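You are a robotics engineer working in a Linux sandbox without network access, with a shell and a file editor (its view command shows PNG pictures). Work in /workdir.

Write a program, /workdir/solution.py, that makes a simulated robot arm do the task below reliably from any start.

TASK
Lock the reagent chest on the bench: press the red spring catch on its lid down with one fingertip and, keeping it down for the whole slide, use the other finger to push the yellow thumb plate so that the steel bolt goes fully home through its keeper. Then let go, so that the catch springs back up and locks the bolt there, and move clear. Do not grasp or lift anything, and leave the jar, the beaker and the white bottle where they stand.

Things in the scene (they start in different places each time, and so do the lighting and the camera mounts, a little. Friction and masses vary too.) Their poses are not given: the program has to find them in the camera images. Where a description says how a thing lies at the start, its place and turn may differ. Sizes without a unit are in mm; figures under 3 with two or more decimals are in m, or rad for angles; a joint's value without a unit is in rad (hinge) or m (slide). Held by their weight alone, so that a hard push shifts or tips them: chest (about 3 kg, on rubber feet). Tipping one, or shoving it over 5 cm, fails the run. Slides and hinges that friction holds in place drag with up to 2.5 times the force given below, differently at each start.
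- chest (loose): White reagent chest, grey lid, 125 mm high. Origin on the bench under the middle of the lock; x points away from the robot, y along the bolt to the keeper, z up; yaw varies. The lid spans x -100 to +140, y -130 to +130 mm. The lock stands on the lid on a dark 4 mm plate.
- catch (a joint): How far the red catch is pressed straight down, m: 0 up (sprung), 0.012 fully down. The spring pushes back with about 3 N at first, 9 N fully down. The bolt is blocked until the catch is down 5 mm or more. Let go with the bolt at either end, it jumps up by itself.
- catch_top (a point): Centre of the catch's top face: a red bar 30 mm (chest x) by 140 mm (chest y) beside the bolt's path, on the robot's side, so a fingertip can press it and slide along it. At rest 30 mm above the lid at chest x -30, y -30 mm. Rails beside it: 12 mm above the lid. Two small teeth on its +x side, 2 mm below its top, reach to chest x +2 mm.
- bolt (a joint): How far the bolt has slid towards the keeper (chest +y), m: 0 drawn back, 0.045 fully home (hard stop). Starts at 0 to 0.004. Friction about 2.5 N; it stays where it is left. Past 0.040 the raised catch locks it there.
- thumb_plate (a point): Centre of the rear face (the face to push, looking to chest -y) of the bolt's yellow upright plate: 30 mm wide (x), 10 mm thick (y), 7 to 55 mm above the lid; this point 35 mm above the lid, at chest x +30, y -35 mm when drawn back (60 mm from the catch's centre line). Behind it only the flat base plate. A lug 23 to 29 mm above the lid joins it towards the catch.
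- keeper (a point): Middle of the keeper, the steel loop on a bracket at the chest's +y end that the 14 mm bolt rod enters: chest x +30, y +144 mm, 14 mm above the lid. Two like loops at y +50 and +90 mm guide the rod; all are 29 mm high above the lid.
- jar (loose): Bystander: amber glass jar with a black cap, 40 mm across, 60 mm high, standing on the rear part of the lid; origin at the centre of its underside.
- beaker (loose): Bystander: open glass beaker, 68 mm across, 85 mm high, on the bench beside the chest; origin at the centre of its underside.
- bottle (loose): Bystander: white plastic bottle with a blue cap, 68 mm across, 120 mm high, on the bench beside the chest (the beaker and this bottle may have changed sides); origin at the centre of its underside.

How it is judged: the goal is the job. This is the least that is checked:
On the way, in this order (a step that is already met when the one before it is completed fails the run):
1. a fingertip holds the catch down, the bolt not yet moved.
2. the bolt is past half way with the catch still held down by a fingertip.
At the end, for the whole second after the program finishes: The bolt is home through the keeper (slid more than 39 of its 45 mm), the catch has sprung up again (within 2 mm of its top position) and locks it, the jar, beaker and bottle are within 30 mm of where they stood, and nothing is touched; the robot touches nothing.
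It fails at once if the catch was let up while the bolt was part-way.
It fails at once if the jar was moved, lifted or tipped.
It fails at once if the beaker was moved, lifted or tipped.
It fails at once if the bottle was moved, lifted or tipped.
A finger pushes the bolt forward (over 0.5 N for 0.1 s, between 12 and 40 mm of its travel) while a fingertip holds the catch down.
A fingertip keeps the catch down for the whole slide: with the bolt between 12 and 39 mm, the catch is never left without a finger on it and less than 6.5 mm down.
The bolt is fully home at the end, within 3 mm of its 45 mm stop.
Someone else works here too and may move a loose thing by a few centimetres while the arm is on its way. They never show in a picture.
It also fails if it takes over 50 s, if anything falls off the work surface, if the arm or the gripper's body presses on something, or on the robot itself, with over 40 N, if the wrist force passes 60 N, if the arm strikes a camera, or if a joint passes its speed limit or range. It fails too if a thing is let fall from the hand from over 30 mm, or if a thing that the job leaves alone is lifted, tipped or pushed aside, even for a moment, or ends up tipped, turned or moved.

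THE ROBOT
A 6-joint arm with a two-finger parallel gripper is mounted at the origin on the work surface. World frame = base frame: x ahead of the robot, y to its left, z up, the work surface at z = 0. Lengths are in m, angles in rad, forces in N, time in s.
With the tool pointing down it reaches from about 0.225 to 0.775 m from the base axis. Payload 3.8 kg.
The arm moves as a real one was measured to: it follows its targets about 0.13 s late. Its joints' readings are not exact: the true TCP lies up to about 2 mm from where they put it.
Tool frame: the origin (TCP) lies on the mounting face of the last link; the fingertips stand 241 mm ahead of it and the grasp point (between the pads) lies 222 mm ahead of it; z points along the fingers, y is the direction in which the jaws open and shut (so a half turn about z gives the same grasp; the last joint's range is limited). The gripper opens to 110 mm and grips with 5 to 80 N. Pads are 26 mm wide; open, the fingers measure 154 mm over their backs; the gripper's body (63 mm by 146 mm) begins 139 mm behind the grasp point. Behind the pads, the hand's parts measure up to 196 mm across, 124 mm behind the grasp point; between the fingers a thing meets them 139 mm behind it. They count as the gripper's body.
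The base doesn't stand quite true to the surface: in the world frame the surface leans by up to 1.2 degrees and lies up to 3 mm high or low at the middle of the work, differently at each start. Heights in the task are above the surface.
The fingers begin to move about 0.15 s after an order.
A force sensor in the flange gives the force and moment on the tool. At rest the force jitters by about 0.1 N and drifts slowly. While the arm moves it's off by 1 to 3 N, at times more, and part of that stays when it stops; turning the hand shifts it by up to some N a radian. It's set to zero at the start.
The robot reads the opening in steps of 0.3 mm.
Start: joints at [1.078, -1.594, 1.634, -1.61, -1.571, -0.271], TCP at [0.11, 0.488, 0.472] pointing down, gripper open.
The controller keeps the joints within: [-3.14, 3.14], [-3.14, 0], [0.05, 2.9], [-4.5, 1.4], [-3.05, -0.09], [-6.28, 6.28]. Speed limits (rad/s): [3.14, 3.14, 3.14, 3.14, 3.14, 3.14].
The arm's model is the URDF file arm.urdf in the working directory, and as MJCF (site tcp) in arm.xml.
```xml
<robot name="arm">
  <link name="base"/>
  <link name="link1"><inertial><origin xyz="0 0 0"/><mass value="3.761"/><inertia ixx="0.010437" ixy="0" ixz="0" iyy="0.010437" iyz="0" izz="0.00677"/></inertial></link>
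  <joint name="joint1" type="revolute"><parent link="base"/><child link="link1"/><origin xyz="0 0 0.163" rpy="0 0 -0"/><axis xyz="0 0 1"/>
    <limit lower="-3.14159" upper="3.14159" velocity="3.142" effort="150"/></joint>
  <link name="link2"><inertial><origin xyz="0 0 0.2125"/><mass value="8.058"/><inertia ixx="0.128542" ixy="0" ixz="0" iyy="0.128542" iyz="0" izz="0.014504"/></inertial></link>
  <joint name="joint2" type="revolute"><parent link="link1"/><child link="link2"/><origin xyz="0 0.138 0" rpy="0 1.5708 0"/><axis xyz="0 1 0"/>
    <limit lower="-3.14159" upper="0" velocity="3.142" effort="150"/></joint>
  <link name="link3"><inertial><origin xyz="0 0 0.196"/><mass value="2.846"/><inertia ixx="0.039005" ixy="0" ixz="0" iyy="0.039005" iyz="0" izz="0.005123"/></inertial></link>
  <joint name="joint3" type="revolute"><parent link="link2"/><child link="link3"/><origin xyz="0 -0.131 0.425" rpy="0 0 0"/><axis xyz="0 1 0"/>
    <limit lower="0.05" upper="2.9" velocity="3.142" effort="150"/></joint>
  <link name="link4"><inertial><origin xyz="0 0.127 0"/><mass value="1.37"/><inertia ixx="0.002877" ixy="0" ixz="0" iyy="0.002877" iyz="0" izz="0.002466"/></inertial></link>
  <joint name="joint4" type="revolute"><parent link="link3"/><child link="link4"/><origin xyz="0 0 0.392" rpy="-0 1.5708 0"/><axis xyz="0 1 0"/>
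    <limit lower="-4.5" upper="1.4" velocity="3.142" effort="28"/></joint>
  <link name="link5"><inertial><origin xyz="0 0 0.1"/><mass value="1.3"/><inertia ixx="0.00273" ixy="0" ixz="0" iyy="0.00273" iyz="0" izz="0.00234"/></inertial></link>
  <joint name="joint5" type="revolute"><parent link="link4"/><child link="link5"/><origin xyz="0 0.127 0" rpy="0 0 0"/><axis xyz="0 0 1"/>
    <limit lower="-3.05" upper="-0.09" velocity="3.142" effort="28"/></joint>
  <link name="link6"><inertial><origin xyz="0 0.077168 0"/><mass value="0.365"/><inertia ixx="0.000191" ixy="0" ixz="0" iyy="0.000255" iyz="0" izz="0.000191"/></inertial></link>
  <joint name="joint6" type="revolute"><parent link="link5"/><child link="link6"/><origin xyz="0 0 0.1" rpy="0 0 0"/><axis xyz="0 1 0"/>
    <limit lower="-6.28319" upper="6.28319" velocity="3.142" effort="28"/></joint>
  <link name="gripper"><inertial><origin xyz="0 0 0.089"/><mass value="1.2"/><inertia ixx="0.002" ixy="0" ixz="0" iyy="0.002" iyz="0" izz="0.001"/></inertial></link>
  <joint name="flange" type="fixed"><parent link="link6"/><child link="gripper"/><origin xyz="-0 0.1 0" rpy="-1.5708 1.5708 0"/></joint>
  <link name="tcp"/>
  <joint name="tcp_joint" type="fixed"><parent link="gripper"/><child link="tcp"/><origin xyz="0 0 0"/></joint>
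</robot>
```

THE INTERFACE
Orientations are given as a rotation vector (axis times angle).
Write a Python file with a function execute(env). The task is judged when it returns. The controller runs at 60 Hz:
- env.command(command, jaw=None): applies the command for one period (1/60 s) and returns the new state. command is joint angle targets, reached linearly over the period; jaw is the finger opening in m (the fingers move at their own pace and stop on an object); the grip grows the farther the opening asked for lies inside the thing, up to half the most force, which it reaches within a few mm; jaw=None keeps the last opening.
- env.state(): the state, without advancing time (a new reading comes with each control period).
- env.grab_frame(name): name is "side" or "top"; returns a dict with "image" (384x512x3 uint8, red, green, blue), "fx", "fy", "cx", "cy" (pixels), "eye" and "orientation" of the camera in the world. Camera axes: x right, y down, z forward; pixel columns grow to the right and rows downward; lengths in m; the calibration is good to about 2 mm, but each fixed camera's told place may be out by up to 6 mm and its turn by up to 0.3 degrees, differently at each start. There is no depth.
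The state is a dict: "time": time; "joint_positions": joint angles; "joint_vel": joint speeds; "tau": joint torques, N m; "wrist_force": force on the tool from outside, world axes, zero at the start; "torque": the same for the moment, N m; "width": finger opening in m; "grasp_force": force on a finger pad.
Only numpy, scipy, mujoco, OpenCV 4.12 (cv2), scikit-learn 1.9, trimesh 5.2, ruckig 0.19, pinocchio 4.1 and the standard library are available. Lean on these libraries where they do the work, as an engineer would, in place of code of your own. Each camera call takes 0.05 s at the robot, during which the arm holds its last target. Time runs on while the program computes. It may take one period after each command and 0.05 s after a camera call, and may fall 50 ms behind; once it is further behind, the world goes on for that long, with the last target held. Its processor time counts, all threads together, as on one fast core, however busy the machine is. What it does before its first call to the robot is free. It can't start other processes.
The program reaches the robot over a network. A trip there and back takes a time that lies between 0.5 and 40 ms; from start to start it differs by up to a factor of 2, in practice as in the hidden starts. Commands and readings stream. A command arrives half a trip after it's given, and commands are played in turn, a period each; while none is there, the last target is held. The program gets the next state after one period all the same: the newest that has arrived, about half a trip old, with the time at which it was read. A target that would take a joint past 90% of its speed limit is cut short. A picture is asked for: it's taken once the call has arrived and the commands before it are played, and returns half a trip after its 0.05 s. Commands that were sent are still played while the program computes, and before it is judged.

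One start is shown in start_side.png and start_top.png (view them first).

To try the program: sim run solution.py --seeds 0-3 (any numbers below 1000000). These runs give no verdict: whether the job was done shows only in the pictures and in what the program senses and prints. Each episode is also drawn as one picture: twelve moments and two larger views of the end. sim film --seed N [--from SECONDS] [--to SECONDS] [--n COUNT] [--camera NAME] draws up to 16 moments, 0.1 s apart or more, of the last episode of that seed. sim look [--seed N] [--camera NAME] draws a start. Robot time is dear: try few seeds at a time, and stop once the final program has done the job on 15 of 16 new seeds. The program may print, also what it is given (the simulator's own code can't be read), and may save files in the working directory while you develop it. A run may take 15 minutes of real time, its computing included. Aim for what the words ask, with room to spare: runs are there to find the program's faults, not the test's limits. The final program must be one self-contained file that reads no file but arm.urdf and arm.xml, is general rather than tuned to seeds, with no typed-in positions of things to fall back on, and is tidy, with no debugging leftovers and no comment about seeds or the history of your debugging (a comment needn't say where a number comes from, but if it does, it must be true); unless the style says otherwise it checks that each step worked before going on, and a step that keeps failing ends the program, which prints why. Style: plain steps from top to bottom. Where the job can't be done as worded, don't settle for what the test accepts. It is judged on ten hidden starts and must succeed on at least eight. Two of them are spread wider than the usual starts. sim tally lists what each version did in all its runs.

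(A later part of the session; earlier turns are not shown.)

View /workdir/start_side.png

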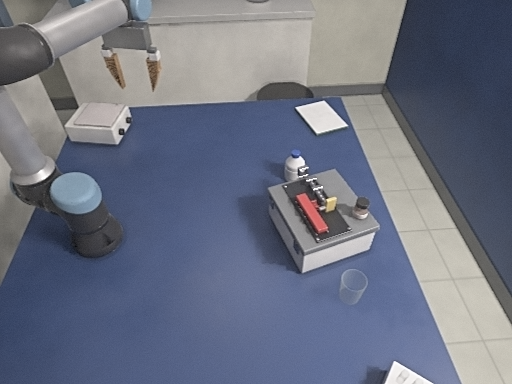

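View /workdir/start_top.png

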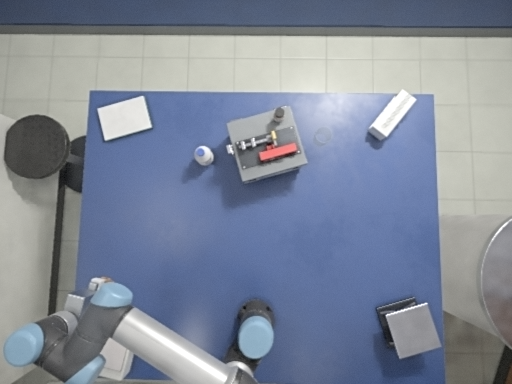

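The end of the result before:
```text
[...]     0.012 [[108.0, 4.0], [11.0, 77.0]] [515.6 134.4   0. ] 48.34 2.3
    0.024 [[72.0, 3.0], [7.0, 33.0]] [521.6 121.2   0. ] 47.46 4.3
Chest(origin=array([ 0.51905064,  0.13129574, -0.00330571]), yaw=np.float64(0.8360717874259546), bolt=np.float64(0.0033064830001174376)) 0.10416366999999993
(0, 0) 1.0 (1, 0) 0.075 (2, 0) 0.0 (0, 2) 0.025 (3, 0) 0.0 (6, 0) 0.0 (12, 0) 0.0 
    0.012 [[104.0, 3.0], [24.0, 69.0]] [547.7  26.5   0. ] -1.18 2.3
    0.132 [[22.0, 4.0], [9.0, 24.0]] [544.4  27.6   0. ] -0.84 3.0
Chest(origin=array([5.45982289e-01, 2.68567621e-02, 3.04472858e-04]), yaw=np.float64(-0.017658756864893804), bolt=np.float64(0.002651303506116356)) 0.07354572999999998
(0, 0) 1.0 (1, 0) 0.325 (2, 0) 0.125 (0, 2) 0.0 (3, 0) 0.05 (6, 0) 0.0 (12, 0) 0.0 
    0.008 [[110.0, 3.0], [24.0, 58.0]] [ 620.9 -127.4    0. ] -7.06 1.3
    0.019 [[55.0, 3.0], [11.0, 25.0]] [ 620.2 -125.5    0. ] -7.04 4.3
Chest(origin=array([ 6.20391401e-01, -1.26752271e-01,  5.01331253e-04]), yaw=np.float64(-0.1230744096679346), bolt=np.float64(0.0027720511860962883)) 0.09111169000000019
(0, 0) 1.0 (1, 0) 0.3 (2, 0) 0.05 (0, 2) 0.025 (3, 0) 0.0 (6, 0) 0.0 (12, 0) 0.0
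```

```bash
cd /workdir; cat > dev/tail.py <<'E'
# ---------------------------------------------------------------- moving

class Arm:
    """Moves the tip (the point midway between the fingertips) with the hand pointing down."""

    def __init__(self, env):
        self.model = mujoco.MjModel.from_xml_path("arm.xml")
        self.data = mujoco.MjData(self.model)
        self.site = self.data.site("tcp")
        self.env = env
        self.state = env.state()
        self.target = np.array(self.state["joint_positions"])
        self.jaw = None

    def pose(self, joints):
        self.data.qpos[:] = joints
        mujoco.mj_kinematics(self.model, self.data)
        axes = self.site.xmat.reshape(3, 3).copy()
        return self.site.xpos + FINGER_LENGTH * axes[:, 2], axes

    def solve(self, tip, axes):
        joints = self.target.copy()
        jacobian = np.zeros((6, 6))
        for _ in range(100):
            here, here_axes = self.pose(joints)
            error = np.r_[tip - here, Rotation.from_matrix(axes @ here_axes.T).as_rotvec()]
            if np.linalg.norm(error) < 1e-6:
                return joints
            mujoco.mj_comPos(self.model, self.data)
            mujoco.mj_jac(self.model, self.data, jacobian[:3], jacobian[3:], here,
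                          self.model.body("gripper").id)
            step = np.linalg.solve(jacobian.T @ jacobian + 1e-6 * np.eye(6), jacobian.T @ error)
            step /= max(1, np.abs(step).max() / 0.2)
            joints = np.clip(joints + step, *(self.model.jnt_range + [0.05, -0.05]).T)
        raise StepFailed(f"{tip.round(3)} is out of reach")

    @property
    def tip(self):
        return self.pose(self.state["joint_positions"])[0]

    def send(self, joints):
        self.target = joints
        self.state = self.env.command(joints, self.jaw)

    def settle(self, seconds=0.45):
        """Hold still, and return the wrist force at rest."""
        forces = []
        for _ in range(round(seconds / PERIOD)):
            self.send(self.target)
            forces.append(self.state["wrist_force"])
        return np.mean(forces[-8:], axis=0)

    def swing(self, joints):
        """Move through free space to the given joint angles."""
        start = self.target
        for share in ease(0.6 + 1.3 * np.abs(joints - start).max()):
            self.send(start + share * (joints - start))

    def glide(self, tip, speed, until=lambda: False):
        """Move the tip in a straight line; stop early and return True once until() holds."""
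        start, axes = self.pose(self.target)
        ramp = np.hanning(14)
        pace = np.convolve(np.ones(1 + int(np.linalg.norm(tip - start) / speed / PERIOD)), ramp)
        for share in np.cumsum(pace) / pace.sum():
            self.send(self.solve(start + share * (tip - start), axes))
            if until():
                return True
        return False


def ease(seconds):
    t = np.linspace(0, 1, round(seconds / PERIOD))
    return t ** 3 * (10 - 15 * t + 6 * t ** 2)


E
cat > dev/explore.py <<'E'
def execute(env):
    cv2.setNumThreads(1)
    arm = Arm(env); home=arm.target.copy()
    for k in range(3):
        views=[View(env,n) for n in CAMERAS]; chest=find_chest(views); print(env.state()['time'],chest)
        arm.jaw=0.054
        x=chest.axes[:,0]; y=x*np.sign(x@arm.pose(home)[1][:,1]); z=np.array([0,0,-1.])
        axes=np.c_[np.cross(y,z),y,z]
        arm.swing(arm.solve(chest.to_world([0,-.068,LID_Z+.11]),axes)); arm.settle(.3)
        s=share_in_place(chest,views[1],View(env,'side'));print(s)
        if s>.25:
            arm.glide(chest.to_world([0,-.068,LID_Z+.045]),.06); f0=arm.settle()
            s=share_in_place(chest,views[1],View(env,'side'));print(s)
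            if s>.25: break
            arm.glide(chest.to_world([0,-.068,LID_Z+.11]),.1)
        arm.swing(home); arm.settle(.2)
    F=lambda:(arm.state['wrist_force']-f0)@chest.axes
    print(arm.glide(chest.to_world([0,-.068,LID_Z+.008]),.006,lambda:F()[2]>14))
    p=chest.from_world(arm.tip); print(p)
    p[2]+=.0025
    arm.glide(chest.to_world(p),.03); arm.settle(); View(env,'side')
    p[1]=.012
    print(arm.glide(chest.to_world(p),.012,lambda:F()[1]<-20))
    p=chest.from_world(arm.tip); print(p)
    p[1]-=.003
    arm.glide(chest.to_world(p),.03); arm.settle(); View(env,'side')
    p[2]+=.02;arm.glide(chest.to_world(p),.015)
    p[2]+=.08;arm.glide(chest.to_world(p),.1)
    arm.swing(home);arm.settle(.2)
    print(find_chest([View(env,n) for n in CAMERAS]))
E
cat > dev/wrap.py <<'E'

_execute=execute
_fc=find_chest
_chests=[]
def find_chest(v):
    c=_fc(v)
    print('seen',c and ((c.origin*1e3).round(1),round(np.degrees(c.yaw),1),round(c.bolt*1e3,1)))
    if c:_chests.append((c.origin,c.yaw,c.bolt))
    return c
_sp=share_in_place
def share_in_place(*a):
    s=_sp(*a);print('share',s);return s
def execute(env):
    import pickle
    log=[];frames=[]
    class W:
        def state(s): return env.state()
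        def command(s,q,jaw=None):
            st=env.command(q,jaw); log.append((np.array(q),st)); return st
        def grab_frame(s,n):
            f=env.grab_frame(n); frames.append((n,env.state()['time'],f)); return f
    try: _execute(W())
    finally:
        tag="%05d"%(int(abs(frames[0][2]['eye'][0])*1e6)%100000); print('tag',tag)
        pickle.dump((log,frames,_chests),open(f'/workdir/dev/r_{tag}.pkl','wb'))
E
cat dev/head.py dev/tail.py dev/explore.py dev/wrap.py > dev/x.py; sim run dev/x.py --seeds 0-1; python3 -c "import matplotlib"
```

```text
seed 0: ran (25.83 s, 0.36 s of it while the program computed)
  peaks (forces smoothed over 0.04 s; joint_speed as a share of its limit): {'wrist_N': 17.63, 'joint_speed': 0.36}
  printed:
    seen (array([486.9, -31.4,   0.6]), np.float64(-17.6), np.float64(1.7))
    0.3917 Chest(origin=array([ 0.48687697, -0.03142585,  0.00064351]), yaw=np.float64(-0.3078233500823514), bolt=np.float64(0.001670819783932845))
    share 0.875
    0.875
    share 0.65
    0.65
    True
    [ 0.00028926 -0.06806597  0.14338442]
    False
    [0.0010919  0.00972401 0.14675779]
    seen (array([491.8, -16.5,   0.5]), np.float64(-17.7), np.float64(45.9))
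    Chest(origin=array([ 0.49183731, -0.01650925,  0.00054082]), yaw=np.float64(-0.30903051513444585), bolt=np.float64(0.045910877252349186))
    tag 02630
seed 1: ran (27.48 s, 0.35 s of it while the program computed)
  peaks (forces smoothed over 0.04 s; joint_speed as a share of its limit): {'wrist_N': 18.07, 'joint_speed': 0.38}
  printed:
    seen (array([519. , 131.3,  -3.3]), np.float64(47.9), np.float64(3.3))
    0.3667 Chest(origin=array([ 0.51902892,  0.13130497, -0.00331066]), yaw=np.float64(0.8361773199180652), bolt=np.float64(0.0032873730620832094))
    share 0.675
    0.675
    share 0.5
    0.5
    True
    [ 0.00015733 -0.06827294  0.14477468]
    False
    [0.00023938 0.00881482 0.1485458 ]
    seen (array([507.7, 141.6,  -3.2]), np.float64(47.8), np.float64(48.2))
    Chest(origin=array([ 0.50765505,  0.14155116, -0.00315415]), yaw=np.float64(0.8337782348055954), bolt=np.float64(0.04824035067517369))
    tag 05800
seed 0 drawn, picture: /workdir/pics/film_6_0.png
seed 1 drawn, picture: /workdir/pics/film_6_1.png
2 run
Traceback (most recent call last):
  File "<string>", line 1, in <module>
    import matplotlib
ModuleNotFoundError: No module named 'matplotlib'
```

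```bash
cd /workdir; cat > dev/tr.py <<'E'
import sys,pickle
exec(open('dev/head.py').read()+open('dev/tail.py').read())
log,frames,ch=pickle.load(open(f'dev/r_{sys.argv[1]}.pkl','rb'))
class E:
    def state(s): return log[0][1]
a=Arm(E());c=Chest(*ch[-2 if len(ch)>1 else 0])
np.set_printoptions(suppress=True,precision=1,floatmode='fixed',linewidth=200)
for q,s in log[::int(sys.argv[2])]:
    p=c.from_world(a.pose(s['joint_positions'])[0])*1e3-[0,0,125]
    if p[2]<40: print('%.2f'%s['time'],c.from_world(a.pose(q)[0])[1:]*1e3-[0,125],p,s['wrist_force']@c.axes,s['torque']@c.axes/.241,'%.1f %.1f'%(s['width']*1e3,s['grasp_force']))
E
python3 dev/tr.py 02630 6;
```

```bash
cd /workdir; python3 dev/tr.py 05800 8
```

View /workdir/pics/film_6_0.png

```text
6.44 [-68.0  38.9] [  0.0 -68.0  39.7] [ 0.3  0.5 -0.1] [ 0.0 -0.1  0.0] 54.0 0.0
6.54 [-68.0  38.3] [ -0.0 -68.0  39.0] [0.2 0.3 0.2] [-0.0 -0.1  0.0] 54.0 0.0
6.64 [-68.0  37.7] [  0.0 -68.0  38.5] [0.1 0.4 0.3] [-0.0 -0.0  0.0] 54.0 0.0
6.74 [-68.0  37.1] [ -0.0 -68.0  37.8] [-0.2  0.8  0.0] [0.1 0.0 0.0] 54.0 0.0
6.84 [-68.0  36.5] [ -0.0 -68.0  37.2] [-0.4  0.6 -0.4] [-0.0  0.0  0.0] 54.0 0.0
6.94 [-68.0  35.9] [  0.0 -68.0  36.7] [-0.4  0.7  0.2] [0.0 0.0 0.0] 54.0 0.0
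7.04 [-68.0  35.3] [  0.0 -68.0  36.1] [-0.3  0.3 -0.1] [-0.0  0.0 -0.0] 54.0 0.0
7.14 [-68.0  34.7] [ -0.0 -68.0  35.5] [-0.5  0.7  0.4] [ 0.0  0.1 -0.0] 54.0 0.0
7.24 [-68.0  34.1] [  0.0 -68.0  34.9] [ 0.2  1.0 -0.4] [ 0.1 -0.1  0.0] 54.0 0.0
7.34 [-68.0  33.5] [ -0.0 -68.0  34.3] [ 0.4  0.1 -0.3] [-0.0 -0.0  0.0] 54.0 0.0
7.44 [-68.0  32.9] [ -0.0 -68.0  33.6] [ 0.4 -0.0 -0.5] [-0.1 -0.1  0.0] 54.0 0.0
7.54 [-68.0  32.3] [  0.0 -68.0  33.1] [ 0.7  0.9 -0.1] [ 0.0 -0.1  0.0] 54.0 0.0
7.64 [-68.0  31.7] [ -0.0 -68.0  32.5] [ 0.9  0.9 -0.3] [ 0.1 -0.1  0.1] 54.0 0.0
7.74 [-68.0  31.1] [  0.0 -68.0  31.9] [0.6 1.1 0.6] [0.1 0.1 0.0] 54.0 0.5
7.84 [-68.0  30.5] [  0.1 -68.0  31.4] [0.4 0.9 2.5] [0.1 0.8 0.1] 54.0 1.3
7.94 [-68.0  29.9] [  0.0 -68.0  30.8] [0.2 0.8 2.6] [0.0 0.9 0.0] 54.0 1.4
8.04 [-68.0  29.3] [  0.1 -68.1  30.3] [0.0 0.9 3.1] [0.1 1.0 0.0] 54.0 1.5
8.14 [-68.0  28.7] [  0.1 -68.0  29.7] [-0.1  0.8  3.7] [0.1 1.2 0.1] 54.0 1.7
8.24 [-68.0  28.1] [  0.1 -68.0  29.1] [-0.5  0.3  4.1] [ 0.1  1.3 -0.0] 54.0 1.8
8.34 [-68.0  27.5] [  0.1 -68.1  28.5] [-0.7 -0.0  5.0] [0.0 1.5 0.0] 54.0 1.9
8.44 [-68.0  26.9] [  0.1 -68.0  27.9] [-1.1  0.0  4.8] [ 0.1  1.6 -0.0] 54.0 2.1
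8.54 [-68.0  26.3] [  0.1 -68.0  27.4] [-0.6  0.6  4.9] [ 0.1  1.7 -0.0] 54.0 2.2
8.64 [-68.0  25.7] [  0.1 -68.0  26.7] [-0.9  0.0  5.0] [ 0.1  1.8 -0.0] 54.0 2.3
8.74 [-68.0  25.1] [  0.1 -68.0  26.2] [-0.8  0.3  5.2] [0.2 1.9 0.0] 54.0 2.5
8.84 [-68.0  24.5] [  0.2 -68.0  25.6] [-1.0  0.5  5.5] [ 0.3  2.1 -0.0] 54.0 2.6
8.94 [-68.0  23.9] [  0.2 -68.1  25.1] [-1.2  0.2  5.7] [ 0.2  2.2 -0.0] 54.0 2.8
9.04 [-68.0  23.3] [  0.2 -68.0  24.4] [-1.4 -0.2  6.0] [ 0.2  2.4 -0.1] 54.0 2.9
9.14 [-68.0  22.7] [  0.2 -68.0  23.9] [-1.4  0.0  6.3] [ 0.2  2.5 -0.0] 54.0 3.0
9.24 [-68.0  22.1] [  0.1 -68.0  23.2] [-1.6  0.0  6.8] [ 0.3  2.6 -0.0] 54.0 3.2
9.34 [-68.0  21.5] [  0.2 -68.0  22.7] [-1.0  0.6  7.2] [ 0.3  2.7 -0.0] 54.0 3.3
9.44 [-68.0  20.9] [  0.2 -68.0  22.1] [-1.7  0.3  7.3] [ 0.4  2.9 -0.0] 54.0 3.4
9.54 [-68.0  20.3] [  0.2 -68.0  21.5] [-1.0  0.2  6.9] [ 0.4  2.9 -0.0] 54.0 3.6
9.64 [-68.0  19.7] [  0.2 -68.0  20.9] [-1.1 -0.2  7.6] [ 0.4  3.1 -0.1] 54.0 3.7
9.74 [-68.0  19.1] [  0.2 -68.0  20.4] [-1.5 -0.3  7.8] [ 0.4  3.2 -0.0] 54.0 3.9
9.84 [-68.0  18.5] [  0.2 -68.0  19.7] [-1.1 -0.1  8.6] [ 0.4  3.3 -0.1] 54.0 4.0
9.94 [-68.0  17.9] [  0.2 -68.0  19.2] [-1.4 -0.1  9.1] [ 0.4  3.4 -0.1] 54.0 4.1
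10.04 [-68.0  17.3] [  0.2 -68.0  18.7] [-2.5 -0.3 11.3] [ 0.3  4.5 -0.1] 54.0 5.4
10.14 [-68.0  16.9] [  0.3 -68.1  18.3] [-3.1  0.6 15.3] [ 0.5  6.3 -0.0] 54.0 7.3
10.24 [-68.0  17.9] [  0.4 -68.1  18.1] [-3.4  0.2 17.4] [ 0.4  7.4 -0.0] 54.0 8.5
10.34 [-68.1  20.3] [  0.3 -68.1  18.6] [-2.8  0.3 11.5] [ 0.7  5.7 -0.1] 54.0 5.6
10.44 [-68.1  20.9] [  0.3 -68.1  20.0] [-2.6  1.2  7.8] [ 0.7  4.5 -0.0] 54.0 3.9
10.54 [-68.1  20.9] [  0.4 -68.0  21.0] [-2.7  1.0  7.2] [ 0.8  4.7 -0.0] 54.0 3.7
10.64 [-68.1  20.9] [  0.4 -68.1  21.2] [-2.4  0.7  7.0] [ 0.7  4.3 -0.0] 54.0 3.6
10.74 [-68.1  20.9] [  0.4 -68.1  21.3] [-2.2  0.8  7.2] [ 0.7  4.2 -0.0] 54.0 3.6
10.84 [-68.1  20.9] [  0.3 -68.0  21.2] [-2.2  1.0  7.2] [ 0.7  4.2 -0.0] 54.0 3.6
11.06 [-68.1  20.9] [  0.4 -68.0  21.3] [-2.1  0.7  7.1] [ 0.7  4.2 -0.0] 54.0 3.6
11.16 [-67.7  20.9] [  0.4 -68.0  21.3] [-2.5  0.8  7.1] [ 0.6  4.3 -0.0] 54.0 3.6
11.26 [-66.6  20.9] [  0.4 -67.8  21.3] [-2.7 -0.8  7.1] [-1.0  4.3  0.1] 54.0 3.6
11.36 [-65.4  20.9] [  0.4 -67.2  21.3] [-2.6 -3.2  6.6] [-4.6  3.7  0.4] 54.0 3.6
11.46 [-64.2  20.9] [  0.5 -66.3  21.4] [-0.6 -4.1  6.5] [-5.9  2.3  0.5] 54.0 3.6
11.56 [-63.0  20.9] [  0.6 -65.2  21.4] [-0.5 -4.0  6.9] [-5.9  1.4  0.5] 54.0 3.6
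11.66 [-61.8  20.9] [  0.7 -64.0  21.5] [-0.1 -4.3  7.2] [-6.0  1.1  0.5] 54.0 3.6
11.76 [-60.6  20.9] [  0.7 -62.8  21.5] [ 0.3 -4.7  7.2] [-6.1  0.9  0.5] 54.0 3.6
11.86 [-59.4  20.9] [  0.7 -61.6  21.5] [ 0.5 -4.3  6.6] [-6.0  0.8  0.5] 54.0 3.6
11.96 [-58.2  20.9] [  0.7 -60.4  21.5] [ 1.3 -3.9  6.4] [-6.0  0.7  0.5] 54.0 3.6
12.06 [-57.0  20.9] [  0.7 -59.2  21.5] [ 0.5 -4.2  6.3] [-6.1  0.8  0.5] 54.0 3.6
12.16 [-55.8  20.9] [  0.7 -58.0  21.5] [ 0.4 -4.2  6.7] [-6.0  0.8  0.5] 54.0 3.6
12.26 [-54.6  20.9] [  0.8 -56.8  21.5] [-0.3 -3.9  6.9] [-6.0  0.9  0.5] 54.0 3.6
12.36 [-53.4  20.9] [  0.7 -55.6  21.4] [-0.3 -3.9  7.2] [-6.0  0.9  0.5] 54.0 3.6
12.46 [-52.2  20.9] [  0.7 -54.4  21.5] [-0.3 -4.3  6.8] [-6.1  0.9  0.5] 54.0 3.6
12.56 [-51.0  20.9] [  0.7 -53.2  21.4] [ 0.2 -3.9  6.9] [-6.0  0.8  0.5] 54.0 3.6
12.66 [-49.8  20.9] [  0.7 -52.0  21.4] [ 0.7 -4.1  7.1] [-6.1  0.8  0.5] 54.0 3.6
12.76 [-48.6  20.9] [  0.7 -50.8  21.4] [ 0.2 -3.8  7.3] [-6.0  0.8  0.6] 54.0 3.6
12.86 [-47.4  20.9] [  0.7 -49.6  21.5] [ 0.6 -4.4  7.1] [-6.1  0.7  0.5] 54.0 3.6
12.96 [-46.2  20.9] [  0.7 -48.7  21.5] [ 0.5 -9.9  7.5] [-12.8   1.1  -0.2] 54.0 6.1
13.06 [-45.0  20.9] [  0.7 -47.8  21.5] [ 0.5 -9.5  7.5] [-12.6   1.3  -0.2] 54.0 6.2
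13.16 [-43.8  20.9] [  0.7 -46.6  21.5] [ 0.0 -9.4  7.6] [-12.5   1.4  -0.2] 54.0 6.2
13.26 [-42.6  20.9] [  0.8 -45.4  21.5] [ -0.4 -10.0   7.2] [-12.6   1.5  -0.3] 54.0 6.2
13.36 [-41.4  20.9] [  0.7 -44.3  21.5] [ -1.0 -10.1   7.9] [-12.7   1.6  -0.3] 54.0 6.2
13.46 [-40.2  20.9] [  0.8 -43.0  21.6] [-1.7 -9.5  7.9] [-12.6   1.8  -0.2] 54.0 6.2
13.56 [-39.0  20.9] [  0.8 -41.9  21.5] [-1.2 -9.5  7.8] [-12.5   1.7  -0.2] 54.0 6.2
13.66 [-37.8  20.9] [  0.8 -40.7  21.5] [ -0.5 -10.2   7.7] [-12.6   1.7  -0.3] 54.0 6.2
13.76 [-36.6  20.9] [  0.7 -39.5  21.5] [-0.1 -9.5  7.6] [-12.5   1.7  -0.2] 54.0 6.2
13.86 [-35.4  20.9] [  0.8 -38.2  21.5] [-0.8 -9.5  8.7] [-12.5   1.7  -0.2] 54.0 6.2
13.96 [-34.2  20.9] [  0.8 -37.1  21.6] [-2.1 -9.6  9.0] [-12.5   1.9  -0.2] 54.0 6.2
14.06 [-33.0  20.9] [  0.8 -35.9  21.6] [-1.5 -8.8  8.6] [-12.5   2.0  -0.2] 54.0 6.2
14.16 [-31.8  20.9] [  0.8 -34.7  21.6] [-1.1 -9.2  8.7] [-12.5   1.9  -0.2] 54.0 6.2
14.26 [-30.6  20.9] [  0.8 -33.5  21.6] [-1.4 -9.5  8.9] [-12.5   2.0  -0.2] 54.0 6.2
14.36 [-29.4  20.9] [  0.8 -32.2  21.6] [-1.1 -9.6  8.8] [-12.5   2.0  -0.2] 54.0 6.2
14.46 [-28.2  20.9] [  0.8 -31.0  21.6] [ -0.7 -10.1   8.9] [-12.6   2.0  -0.2] 54.0 6.2
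14.56 [-27.0  20.9] [  0.8 -29.9  21.6] [ -1.3 -10.2   9.1] [-12.6   2.1  -0.2] 54.0 6.2
14.66 [-25.8  20.9] [  0.8 -28.7  21.6] [-0.9 -9.7  8.3] [-12.5   1.9  -0.2] 54.0 6.2
14.76 [-24.6  20.9] [  0.8 -27.5  21.6] [-0.9 -9.6  8.6] [-12.5   2.0  -0.2] 54.0 6.2
14.86 [-23.4  20.9] [  0.8 -26.3  21.6] [-0.8 -9.9  8.9] [-12.6   1.8  -0.2] 54.0 6.2
14.96 [-22.2  20.9] [  0.8 -25.1  21.6] [-0.9 -9.3  9.1] [-12.5   1.9  -0.3] 54.0 6.2
15.06 [-21.0  20.9] [  0.8 -23.8  21.6] [-1.2 -9.6  9.5] [-12.6   2.0  -0.2] 54.0 6.2
15.16 [-19.8  20.9] [  0.9 -22.6  21.7] [ -1.5 -10.2   9.2] [-12.7   1.8  -0.2] 54.0 6.2
15.26 [-18.6  20.9] [  0.8 -21.5  21.6] [ -1.0 -10.0   9.6] [-12.6   1.8  -0.3] 54.0 6.2
15.36 [-17.5  20.9] [  0.8 -20.3  21.6] [ -0.5 -10.1   8.8] [-12.6   1.7  -0.2] 54.0 6.2
15.46 [-16.3  20.9] [  0.8 -19.0  21.6] [-1.0 -9.7  9.3] [-12.5   1.8  -0.2] 54.0 6.2
15.56 [-15.1  20.9] [  0.9 -17.9  21.6] [ -0.6 -10.5   9.0] [-12.6   1.7  -0.2] 54.0 6.2
15.66 [-13.9  20.9] [  0.8 -16.7  21.6] [ 0.5 -9.2  8.5] [-12.5   1.5  -0.2] 54.0 6.2
15.76 [-12.7  20.9] [  0.8 -15.5  21.6] [ 0.2 -8.7  9.2] [-12.4   1.5  -0.2] 54.0 6.2
15.86 [-11.5  20.9] [  0.9 -14.3  21.7] [-1.1 -9.4  9.1] [-12.5   1.6  -0.2] 54.0 6.2
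15.96 [-10.3  20.9] [  0.9 -13.1  21.6] [-1.0 -8.8  9.3] [-12.4   1.6  -0.2] 54.0 6.2
16.06 [-9.1 20.9] [  0.8 -11.9  21.6] [-0.5 -9.2  9.1] [-12.5   1.5  -0.2] 54.0 6.2
16.16 [-7.9 20.9] [  0.9 -10.7  21.6] [-0.9 -9.3  9.1] [-12.5   1.6  -0.2] 54.0 6.2
16.26 [-6.7 20.9] [ 0.9 -9.5 21.7] [-0.9 -9.5 10.0] [-12.6   1.6  -0.2] 54.0 6.2
16.36 [-5.5 20.9] [ 0.9 -8.3 21.7] [ -1.1 -10.0   9.7] [-12.6   1.4  -0.3] 54.0 6.2
16.46 [-4.3 20.9] [ 0.9 -7.1 21.7] [-0.4 -9.6  9.6] [-12.5   1.4  -0.2] 54.0 6.2
16.56 [-3.1 20.9] [ 0.9 -5.8 21.6] [-0.2 -9.4  9.0] [-12.5   1.3  -0.2] 54.0 6.2
16.66 [-1.9 20.9] [ 0.9 -5.3 21.7] [ -1.1 -15.0   9.7] [-19.7   2.0  -1.0] 54.0 8.9
16.76 [-0.7 20.9] [ 1.0 -4.0 21.7] [ -0.7 -13.3   9.0] [-18.0   1.2  -0.9] 54.0 8.4
16.86 [ 0.5 20.9] [ 1.0 -2.8 21.7] [  0.1 -13.7   9.5] [-18.1   0.8  -0.9] 54.0 8.5
16.96 [ 1.7 20.9] [ 1.0 -1.7 21.7] [  0.2 -14.8   9.2] [-18.2   0.7  -1.0] 54.0 8.5
17.06 [ 2.9 20.9] [ 1.0 -0.5 21.7] [  0.4 -13.8  10.3] [-18.1   0.6  -1.0] 54.0 8.5
17.16 [ 4.1 20.9] [ 1.0  0.7 21.7] [ -0.1 -14.0  10.1] [-18.2   0.6  -1.0] 54.0 8.6
17.26 [ 5.3 20.9] [ 1.1  1.9 21.7] [  0.1 -14.4   9.7] [-18.3   0.6  -1.0] 54.0 8.6
17.36 [ 6.5 20.9] [ 1.1  3.1 21.7] [  0.1 -14.7   9.7] [-18.3   0.5  -1.1] 54.0 8.7
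17.46 [ 7.7 20.9] [ 1.1  4.3 21.7] [  0.0 -15.3   9.7] [-18.5   0.5  -1.1] 54.0 8.7
17.56 [ 8.9 20.9] [ 1.1  5.5 21.7] [ -0.3 -15.3   8.9] [-18.5   0.6  -1.1] 54.0 8.7
17.66 [10.1 20.9] [ 1.1  6.8 21.7] [ -0.7 -14.9   9.3] [-18.5   0.6  -1.1] 54.0 8.8
17.76 [11.3 20.9] [ 1.1  7.9 21.7] [ -0.9 -14.0  10.1] [-18.4   0.6  -1.1] 54.0 8.8
17.86 [12.0 20.9] [ 1.1  9.1 21.8] [ -0.5 -13.4  10.0] [-18.2   0.6  -1.1] 54.0 8.8
17.96 [12.0 20.9] [ 1.1  9.9 21.8] [  0.2 -13.7  10.5] [-18.1   0.4  -1.1] 54.0 8.7
18.06 [11.1 21.0] [ 1.1 10.1 21.8] [  0.6 -13.7  10.6] [-18.1   0.4  -1.1] 54.0 8.7
18.16 [ 8.4 21.5] [ 1.2  9.8 21.8] [ 0.8 -7.8  8.6] [-10.8   0.3  -0.4] 54.0 6.3
18.26 [ 6.8 21.7] [ 1.2  8.9 22.0] [-0.1  0.3  7.0] [ 1.0  1.0 -0.1] 54.0 3.7
18.36 [ 6.7 21.8] [ 1.3  7.8 22.2] [0.0 2.7 7.1] [ 4.7  1.4 -0.5] 54.0 3.6
18.46 [ 6.7 21.8] [ 1.4  7.4 22.2] [0.1 3.6 7.2] [ 5.8  1.4 -0.5] 54.0 3.6
18.56 [ 6.7 21.8] [ 1.4  7.3 22.3] [-0.0  3.8  7.4] [ 6.0  1.4 -0.6] 54.0 3.6
18.66 [ 6.7 21.8] [ 1.4  7.3 22.3] [0.2 4.0 7.1] [ 6.1  1.4 -0.5] 54.0 3.6
18.76 [ 6.7 21.8] [ 1.4  7.3 22.3] [0.0 4.0 7.4] [ 6.0  1.4 -0.5] 54.0 3.6
18.98 [ 6.7 21.9] [ 1.4  7.3 22.3] [0.0 3.8 7.3] [ 6.1  1.4 -0.5] 54.0 3.6
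19.07 [ 6.7 22.9] [ 1.4  7.3 22.4] [0.4 3.7 7.0] [ 6.1  1.3 -0.5] 54.0 3.6
19.18 [ 6.7 24.4] [ 1.3  7.3 23.1] [-0.5  4.7  6.5] [ 5.9  1.5 -0.5] 54.0 3.4
19.27 [ 6.7 25.8] [ 1.3  7.2 24.4] [-0.2  4.3  5.6] [ 5.5  1.2 -0.4] 54.0 3.1
19.38 [ 6.7 27.3] [ 1.3  7.2 25.8] [-0.7  3.0  3.9] [ 4.6  1.0 -0.4] 54.0 2.7
19.48 [ 6.7 28.8] [ 1.3  7.1 27.3] [0.1 3.3 4.1] [ 4.2  0.7 -0.3] 54.0 2.4
19.57 [ 6.7 30.3] [ 1.3  7.1 28.7] [1.0 3.8 4.0] [ 3.8  0.3 -0.3] 54.0 2.1
19.68 [ 6.7 31.8] [ 1.3  7.0 30.1] [-0.0  2.8  3.4] [ 2.9  0.2 -0.2] 54.0 1.7
19.77 [ 6.7 33.2] [ 1.3  7.0 31.5] [0.4 2.2 2.6] [ 2.5 -0.1 -0.2] 54.0 1.4
19.88 [ 6.7 34.7] [ 1.2  6.9 32.9] [-0.3  0.1 -0.7] [0.0 0.0 0.0] 54.0 0.0
19.98 [ 6.7 36.2] [ 1.1  6.7 34.3] [ 0.1  0.1 -0.2] [-0.0 -0.1  0.0] 54.0 0.0
20.07 [ 6.7 37.7] [ 1.1  6.7 35.7] [ 0.3  1.3 -0.5] [ 0.1 -0.0  0.1] 54.0 0.0
20.18 [ 6.7 39.2] [ 1.1  6.7 37.2] [ 0.4  0.6 -0.1] [ 0.0 -0.0  0.0] 54.0 0.0
20.27 [ 6.7 40.6] [ 1.1  6.7 38.7] [ 0.4 -0.3 -1.1] [-0.0 -0.0 -0.0] 54.0 0.0
```

```text
7.28 [-68.0  38.8] [ -0.0 -68.0  39.6] [4.2 1.2 0.3] [-0.1 -0.1  0.3] 54.0 0.0
7.41 [-68.0  38.0] [  0.0 -68.0  38.8] [4.0 1.4 0.9] [-0.1 -0.0  0.2] 54.0 0.0
7.54 [-68.0  37.2] [ -0.0 -68.0  38.0] [4.0 2.1 0.5] [-0.1 -0.0  0.2] 54.0 0.0
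7.67 [-68.0  36.4] [ -0.0 -68.0  37.2] [4.5 1.3 0.5] [-0.0 -0.1  0.3] 54.0 0.0
7.81 [-68.0  35.6] [ -0.0 -68.0  36.3] [4.9 1.2 0.9] [-0.1 -0.0  0.3] 54.0 0.0
7.94 [-68.0  34.8] [  0.0 -68.0  35.6] [4.5 0.8 0.8] [-0.1 -0.1  0.3] 54.0 0.0
8.07 [-68.0  34.0] [ -0.0 -68.0  34.8] [4.8 1.3 1.1] [-0.1 -0.0  0.3] 54.0 0.0
8.21 [-68.0  33.2] [  0.0 -68.0  34.0] [5.0 1.4 0.8] [-0.1 -0.1  0.3] 54.0 0.0
8.34 [-68.0  32.4] [  0.0 -68.1  33.2] [4.3 1.1 2.8] [0.2 0.4 0.2] 54.0 1.0
8.47 [-68.0  31.6] [  0.1 -68.1  32.6] [4.1 2.0 3.3] [0.5 0.7 0.2] 54.0 1.3
8.61 [-68.0  30.8] [  0.1 -68.1  31.8] [4.2 2.4 3.8] [0.6 0.8 0.2] 54.0 1.5
8.74 [-68.0  30.0] [  0.1 -68.1  31.0] [4.0 2.1 3.9] [0.7 1.0 0.2] 54.0 1.7
8.88 [-68.0  29.2] [  0.1 -68.1  30.3] [3.8 2.6 4.8] [0.8 1.1 0.2] 54.0 1.9
9.01 [-68.0  28.4] [  0.0 -68.1  29.5] [3.9 2.5 4.3] [1.0 1.2 0.2] 54.0 2.1
9.14 [-68.0  27.6] [  0.1 -68.1  28.7] [3.7 2.1 5.2] [1.1 1.4 0.2] 54.0 2.2
9.28 [-68.0  26.8] [  0.1 -68.1  28.0] [3.8 2.7 5.0] [1.2 1.5 0.2] 54.0 2.4
9.41 [-68.0  26.0] [  0.0 -68.1  27.2] [3.9 2.9 5.6] [1.4 1.7 0.1] 54.0 2.6
9.54 [-68.0  25.2] [  0.1 -68.1  26.4] [4.0 2.7 6.1] [1.4 1.8 0.2] 54.0 2.8
9.68 [-68.0  24.4] [  0.1 -68.1  25.7] [4.2 2.5 6.6] [1.6 2.0 0.2] 54.0 3.0
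9.81 [-68.0  23.6] [  0.0 -68.1  24.8] [3.2 3.1 7.4] [1.7 2.2 0.1] 54.0 3.1
9.94 [-68.0  22.8] [  0.0 -68.2  24.1] [2.9 3.4 6.9] [1.9 2.3 0.1] 54.0 3.3
10.07 [-68.0  22.0] [  0.1 -68.1  23.3] [3.1 2.7 7.5] [2.0 2.5 0.1] 54.0 3.5
10.21 [-68.0  21.2] [  0.1 -68.2  22.6] [3.3 2.4 7.9] [2.1 2.6 0.1] 54.0 3.7
10.34 [-68.0  20.4] [  0.1 -68.2  21.8] [3.2 2.6 8.1] [2.3 2.8 0.1] 54.0 3.9
10.47 [-68.0  19.6] [  0.1 -68.1  21.0] [3.6 2.8 8.8] [2.4 3.0 0.1] 54.0 4.1
10.61 [-68.0  18.8] [  0.1 -68.2  20.2] [3.7 3.0 9.9] [2.7 3.4 0.1] 54.0 4.9
10.74 [-68.0  18.0] [  0.2 -68.3  19.8] [ 2.7  3.7 14.7] [4.0 4.9 0.0] 54.0 7.1
10.88 [-68.1  18.9] [  0.2 -68.4  19.5] [ 2.4  4.4 17.7] [ 4.9  6.0 -0.1] 54.0 8.6
11.01 [-68.3  21.9] [  0.1 -68.3  20.3] [3.0 3.6 8.9] [3.6 3.8 0.0] 54.0 4.4
11.14 [-68.3  22.3] [  0.2 -68.3  22.2] [2.9 3.8 6.9] [3.7 3.5 0.0] 54.0 3.7
11.28 [-68.3  22.3] [  0.2 -68.3  22.7] [2.5 3.6 6.9] [ 3.4  3.3 -0.0] 54.0 3.6
11.41 [-68.3  22.3] [  0.2 -68.3  22.8] [2.7 3.2 6.7] [3.3 3.2 0.0] 54.0 3.6
11.54 [-68.3  22.3] [  0.2 -68.3  22.8] [2.7 3.4 6.9] [3.3 3.2 0.0] 54.0 3.6
11.79 [-68.0  22.3] [  0.2 -68.3  22.8] [2.6 3.1 6.8] [3.2 3.2 0.0] 54.0 3.6
11.93 [-66.6  22.3] [  0.2 -68.0  22.8] [2.8 1.3 6.9] [1.0 2.9 0.2] 54.0 3.6
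12.06 [-65.0  22.3] [  0.2 -67.2  23.0] [ 3.0 -2.7  7.3] [-4.9  2.6  0.7] 54.0 3.6
12.19 [-63.4  22.3] [  0.2 -66.0  23.2] [ 4.2 -3.7  6.9] [-6.8  1.4  0.9] 54.0 3.6
12.32 [-61.8  22.3] [  0.3 -64.4  23.1] [ 4.3 -4.0  7.3] [-6.8  0.9  0.8] 54.0 3.6
12.46 [-60.2  22.3] [  0.3 -62.8  23.2] [ 4.3 -3.5  8.0] [-6.9  0.8  0.8] 54.0 3.6
12.59 [-58.6  22.3] [  0.3 -61.2  23.2] [ 5.2 -3.1  7.8] [-6.9  0.7  0.9] 54.0 3.6
12.72 [-57.0  22.3] [  0.3 -59.6  23.2] [ 4.4 -3.2  7.8] [-6.9  0.7  0.8] 54.0 3.6
12.86 [-55.4  22.3] [  0.3 -58.1  23.2] [ 4.8 -3.4  7.2] [-6.9  0.7  0.9] 54.0 3.6
12.99 [-53.8  22.3] [  0.3 -56.4  23.2] [ 4.5 -4.5  7.2] [-6.9  0.7  0.9] 54.0 3.6
13.12 [-52.2  22.3] [  0.3 -54.8  23.2] [ 4.7 -3.9  7.3] [-6.9  0.6  0.8] 54.0 3.6
13.26 [-50.6  22.3] [  0.4 -53.2  23.2] [ 5.1 -3.6  7.2] [-6.9  0.7  0.9] 54.0 3.6
13.39 [-49.0  22.3] [  0.3 -51.7  23.2] [ 4.9 -3.9  7.5] [-6.9  0.7  0.9] 54.0 3.6
13.53 [-47.4  22.3] [  0.3 -50.4  23.3] [ 5.9 -8.0  5.9] [-12.2   0.1   0.4] 54.0 5.4
13.66 [-45.8  22.3] [  0.3 -48.9  23.2] [ 5.4 -7.5  6.2] [-11.5   0.2   0.4] 54.0 5.3
13.79 [-44.2  22.3] [  0.3 -47.3  23.3] [ 5.7 -7.4  5.3] [-11.4   0.4   0.4] 54.0 5.3
13.93 [-42.6  22.3] [  0.3 -45.7  23.3] [ 5.0 -6.7  5.3] [-11.4   0.6   0.4] 54.0 5.3
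14.06 [-41.0  22.3] [  0.3 -44.1  23.3] [ 5.0 -7.0  6.6] [-11.4   0.8   0.4] 54.0 5.3
14.19 [-39.4  22.3] [  0.2 -42.5  23.2] [ 5.0 -7.6  7.2] [-11.4   1.1   0.5] 54.0 5.3
14.32 [-37.8  22.3] [  0.3 -41.0  23.3] [ 4.1 -6.9  7.0] [-11.4   1.3   0.4] 54.0 5.3
14.46 [-36.2  22.3] [  0.3 -39.4  23.3] [ 3.8 -6.6  6.4] [-11.4   1.5   0.4] 54.0 5.3
14.59 [-34.6  22.3] [  0.2 -37.7  23.3] [ 4.5 -7.0  7.1] [-11.4   1.7   0.5] 54.0 5.4
14.72 [-33.0  22.3] [  0.2 -36.2  23.3] [ 3.9 -7.4  7.8] [-11.5   1.9   0.5] 54.0 5.4
14.86 [-31.4  22.3] [  0.2 -34.6  23.3] [ 3.8 -7.1  7.7] [-11.4   2.1   0.5] 54.0 5.4
14.99 [-29.8  22.3] [  0.2 -33.0  23.4] [ 3.2 -7.5  8.1] [-11.4   2.3   0.5] 54.0 5.4
15.12 [-28.2  22.3] [  0.2 -31.5  23.4] [ 2.1 -7.6  8.9] [-11.5   2.6   0.4] 54.0 5.4
15.26 [-26.6  22.3] [  0.2 -29.8  23.4] [ 3.4 -7.5  7.2] [-11.4   2.5   0.5] 54.0 5.4
15.39 [-25.0  22.3] [  0.2 -28.2  23.3] [ 3.1 -7.6  8.0] [-11.4   2.5   0.5] 54.0 5.4
15.53 [-23.4  22.3] [  0.2 -26.6  23.4] [ 3.1 -7.4  7.9] [-11.4   2.5   0.5] 54.0 5.4
15.66 [-21.8  22.3] [  0.2 -25.0  23.4] [ 2.7 -7.2  7.6] [-11.4   2.5   0.4] 54.0 5.4
15.79 [-20.2  22.3] [  0.2 -23.4  23.3] [ 2.9 -6.9  7.9] [-11.4   2.6   0.5] 54.0 5.4
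15.93 [-18.7  22.3] [  0.2 -21.8  23.3] [ 3.0 -6.3  7.8] [-11.4   2.5   0.4] 54.0 5.4
16.06 [-17.1  22.3] [  0.2 -20.3  23.4] [ 2.1 -7.3  8.3] [-11.5   2.5   0.4] 54.0 5.4
16.19 [-15.5  22.3] [  0.2 -18.7  23.4] [ 2.5 -7.2  8.4] [-11.4   2.5   0.4] 54.0 5.4
16.32 [-13.9  22.3] [  0.2 -17.0  23.4] [ 3.4 -7.1  8.4] [-11.4   2.5   0.5] 54.0 5.4
16.46 [-12.3  22.3] [  0.2 -15.4  23.4] [ 3.0 -7.4  8.3] [-11.5   2.5   0.5] 54.0 5.4
16.59 [-10.7  22.3] [  0.2 -13.8  23.3] [ 3.1 -7.1  8.5] [-11.4   2.5   0.5] 54.0 5.4
16.73 [-9.1 22.3] [  0.2 -12.3  23.4] [ 2.7 -6.7  8.9] [-11.5   2.5   0.4] 54.0 5.4
16.86 [-7.5 22.3] [  0.2 -10.6  23.3] [ 3.5 -7.0  8.2] [-11.5   2.4   0.5] 54.0 5.4
16.99 [-5.9 22.3] [ 0.3 -9.0 23.4] [ 2.6 -7.2  8.5] [-11.5   2.5   0.5] 54.0 5.4
17.12 [-4.3 22.3] [ 0.2 -7.5 23.4] [ 3.2 -6.8  8.6] [-11.5   2.4   0.5] 54.0 5.4
17.26 [-2.7 22.3] [ 0.2 -6.5 23.5] [  4.6 -15.0   5.1] [-22.4   1.1  -0.6] 54.0 9.4
17.39 [-1.1 22.3] [ 0.2 -5.2 23.5] [  4.8 -15.6   4.8] [-22.0   0.9  -0.6] 54.0 9.3
17.52 [ 0.5 22.3] [ 0.2 -3.7 23.5] [  4.6 -15.6   5.4] [-22.1   1.0  -0.7] 54.0 9.4
17.66 [ 2.1 22.3] [ 0.2 -2.1 23.4] [  4.4 -15.0   5.1] [-22.1   0.9  -0.7] 54.0 9.4
17.79 [ 3.7 22.3] [ 0.2 -0.5 23.5] [  5.4 -14.9   5.9] [-22.2   1.0  -0.7] 54.0 9.5
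17.93 [ 5.3 22.3] [ 0.2  1.1 23.5] [  4.8 -15.3   6.0] [-22.3   1.0  -0.7] 54.0 9.6
18.06 [ 6.9 22.3] [ 0.2  2.6 23.5] [  4.8 -15.5   5.8] [-22.3   0.9  -0.8] 54.0 9.6
18.19 [ 8.5 22.3] [ 0.2  4.3 23.6] [  4.4 -16.3   6.8] [-22.4   0.9  -0.8] 54.0 9.7
18.32 [10.1 22.3] [ 0.3  5.8 23.6] [  3.9 -16.2   6.6] [-22.5   0.9  -0.8] 54.0 9.7
18.46 [11.6 22.3] [ 0.2  7.4 23.6] [  3.6 -15.7   6.5] [-22.5   0.9  -0.9] 54.0 9.8
18.59 [12.0 22.3] [ 0.2  8.8 23.5] [  4.4 -15.4   6.1] [-22.2   0.9  -0.8] 54.0 9.7
18.73 [11.1 22.5] [ 0.3  9.2 23.6] [  4.4 -15.9   6.2] [-22.3   0.9  -0.8] 54.0 9.7
18.86 [ 7.5 23.2] [ 0.2  8.8 23.6] [ 3.5 -6.9  7.0] [-10.2   1.9   0.2] 54.0 5.7
18.99 [ 5.8 23.5] [ 0.4  7.3 23.7] [3.6 3.2 7.5] [ 3.8  1.7 -0.1] 54.0 3.6
19.12 [ 5.8 23.5] [ 0.4  6.3 23.9] [3.3 5.2 6.9] [ 6.1  1.3 -0.3] 54.0 3.6
19.26 [ 5.8 23.5] [ 0.5  6.2 23.9] [3.4 5.3 7.2] [ 6.4  1.4 -0.3] 54.0 3.6
19.39 [ 5.8 23.5] [ 0.5  6.1 24.0] [3.7 5.4 7.1] [ 6.6  1.4 -0.3] 54.0 3.6
19.64 [ 5.8 23.6] [ 0.5  6.2 23.9] [3.5 5.2 7.2] [ 6.5  1.4 -0.3] 54.0 3.6
19.77 [ 5.8 24.7] [ 0.4  6.2 24.0] [3.6 5.2 6.6] [ 6.5  1.3 -0.3] 54.0 3.5
19.91 [ 5.8 26.6] [ 0.4  6.1 25.2] [4.0 5.1 6.2] [ 6.0  1.2 -0.2] 54.0 3.3
20.04 [ 5.8 28.6] [ 0.4  6.2 26.9] [3.8 5.5 5.3] [ 5.7  0.9 -0.2] 54.0 2.8
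20.18 [ 5.8 30.6] [ 0.5  6.1 28.9] [4.5 5.4 4.6] [ 5.1  0.5 -0.2] 54.0 2.4
20.31 [ 5.8 32.6] [ 0.4  6.1 30.8] [4.7 4.3 2.5] [ 4.1  0.2 -0.1] 54.0 1.9
20.44 [ 5.8 34.5] [ 0.4  6.0 32.8] [5.3 3.1 1.9] [ 2.9 -0.1  0.0] 54.0 1.5
20.57 [ 5.8 36.5] [ 0.3  5.9 34.7] [ 4.2  0.7 -0.3] [-0.1 -0.0  0.3] 54.0 0.0
20.71 [ 5.8 38.5] [ 0.2  5.8 36.5] [3.9 1.2 0.5] [-0.1 -0.0  0.2] 54.0 0.0
20.84 [ 5.8 40.5] [ 0.2  5.8 38.5] [ 4.0  1.1 -0.4] [-0.0 -0.1  0.2] 54.0 0.0
```

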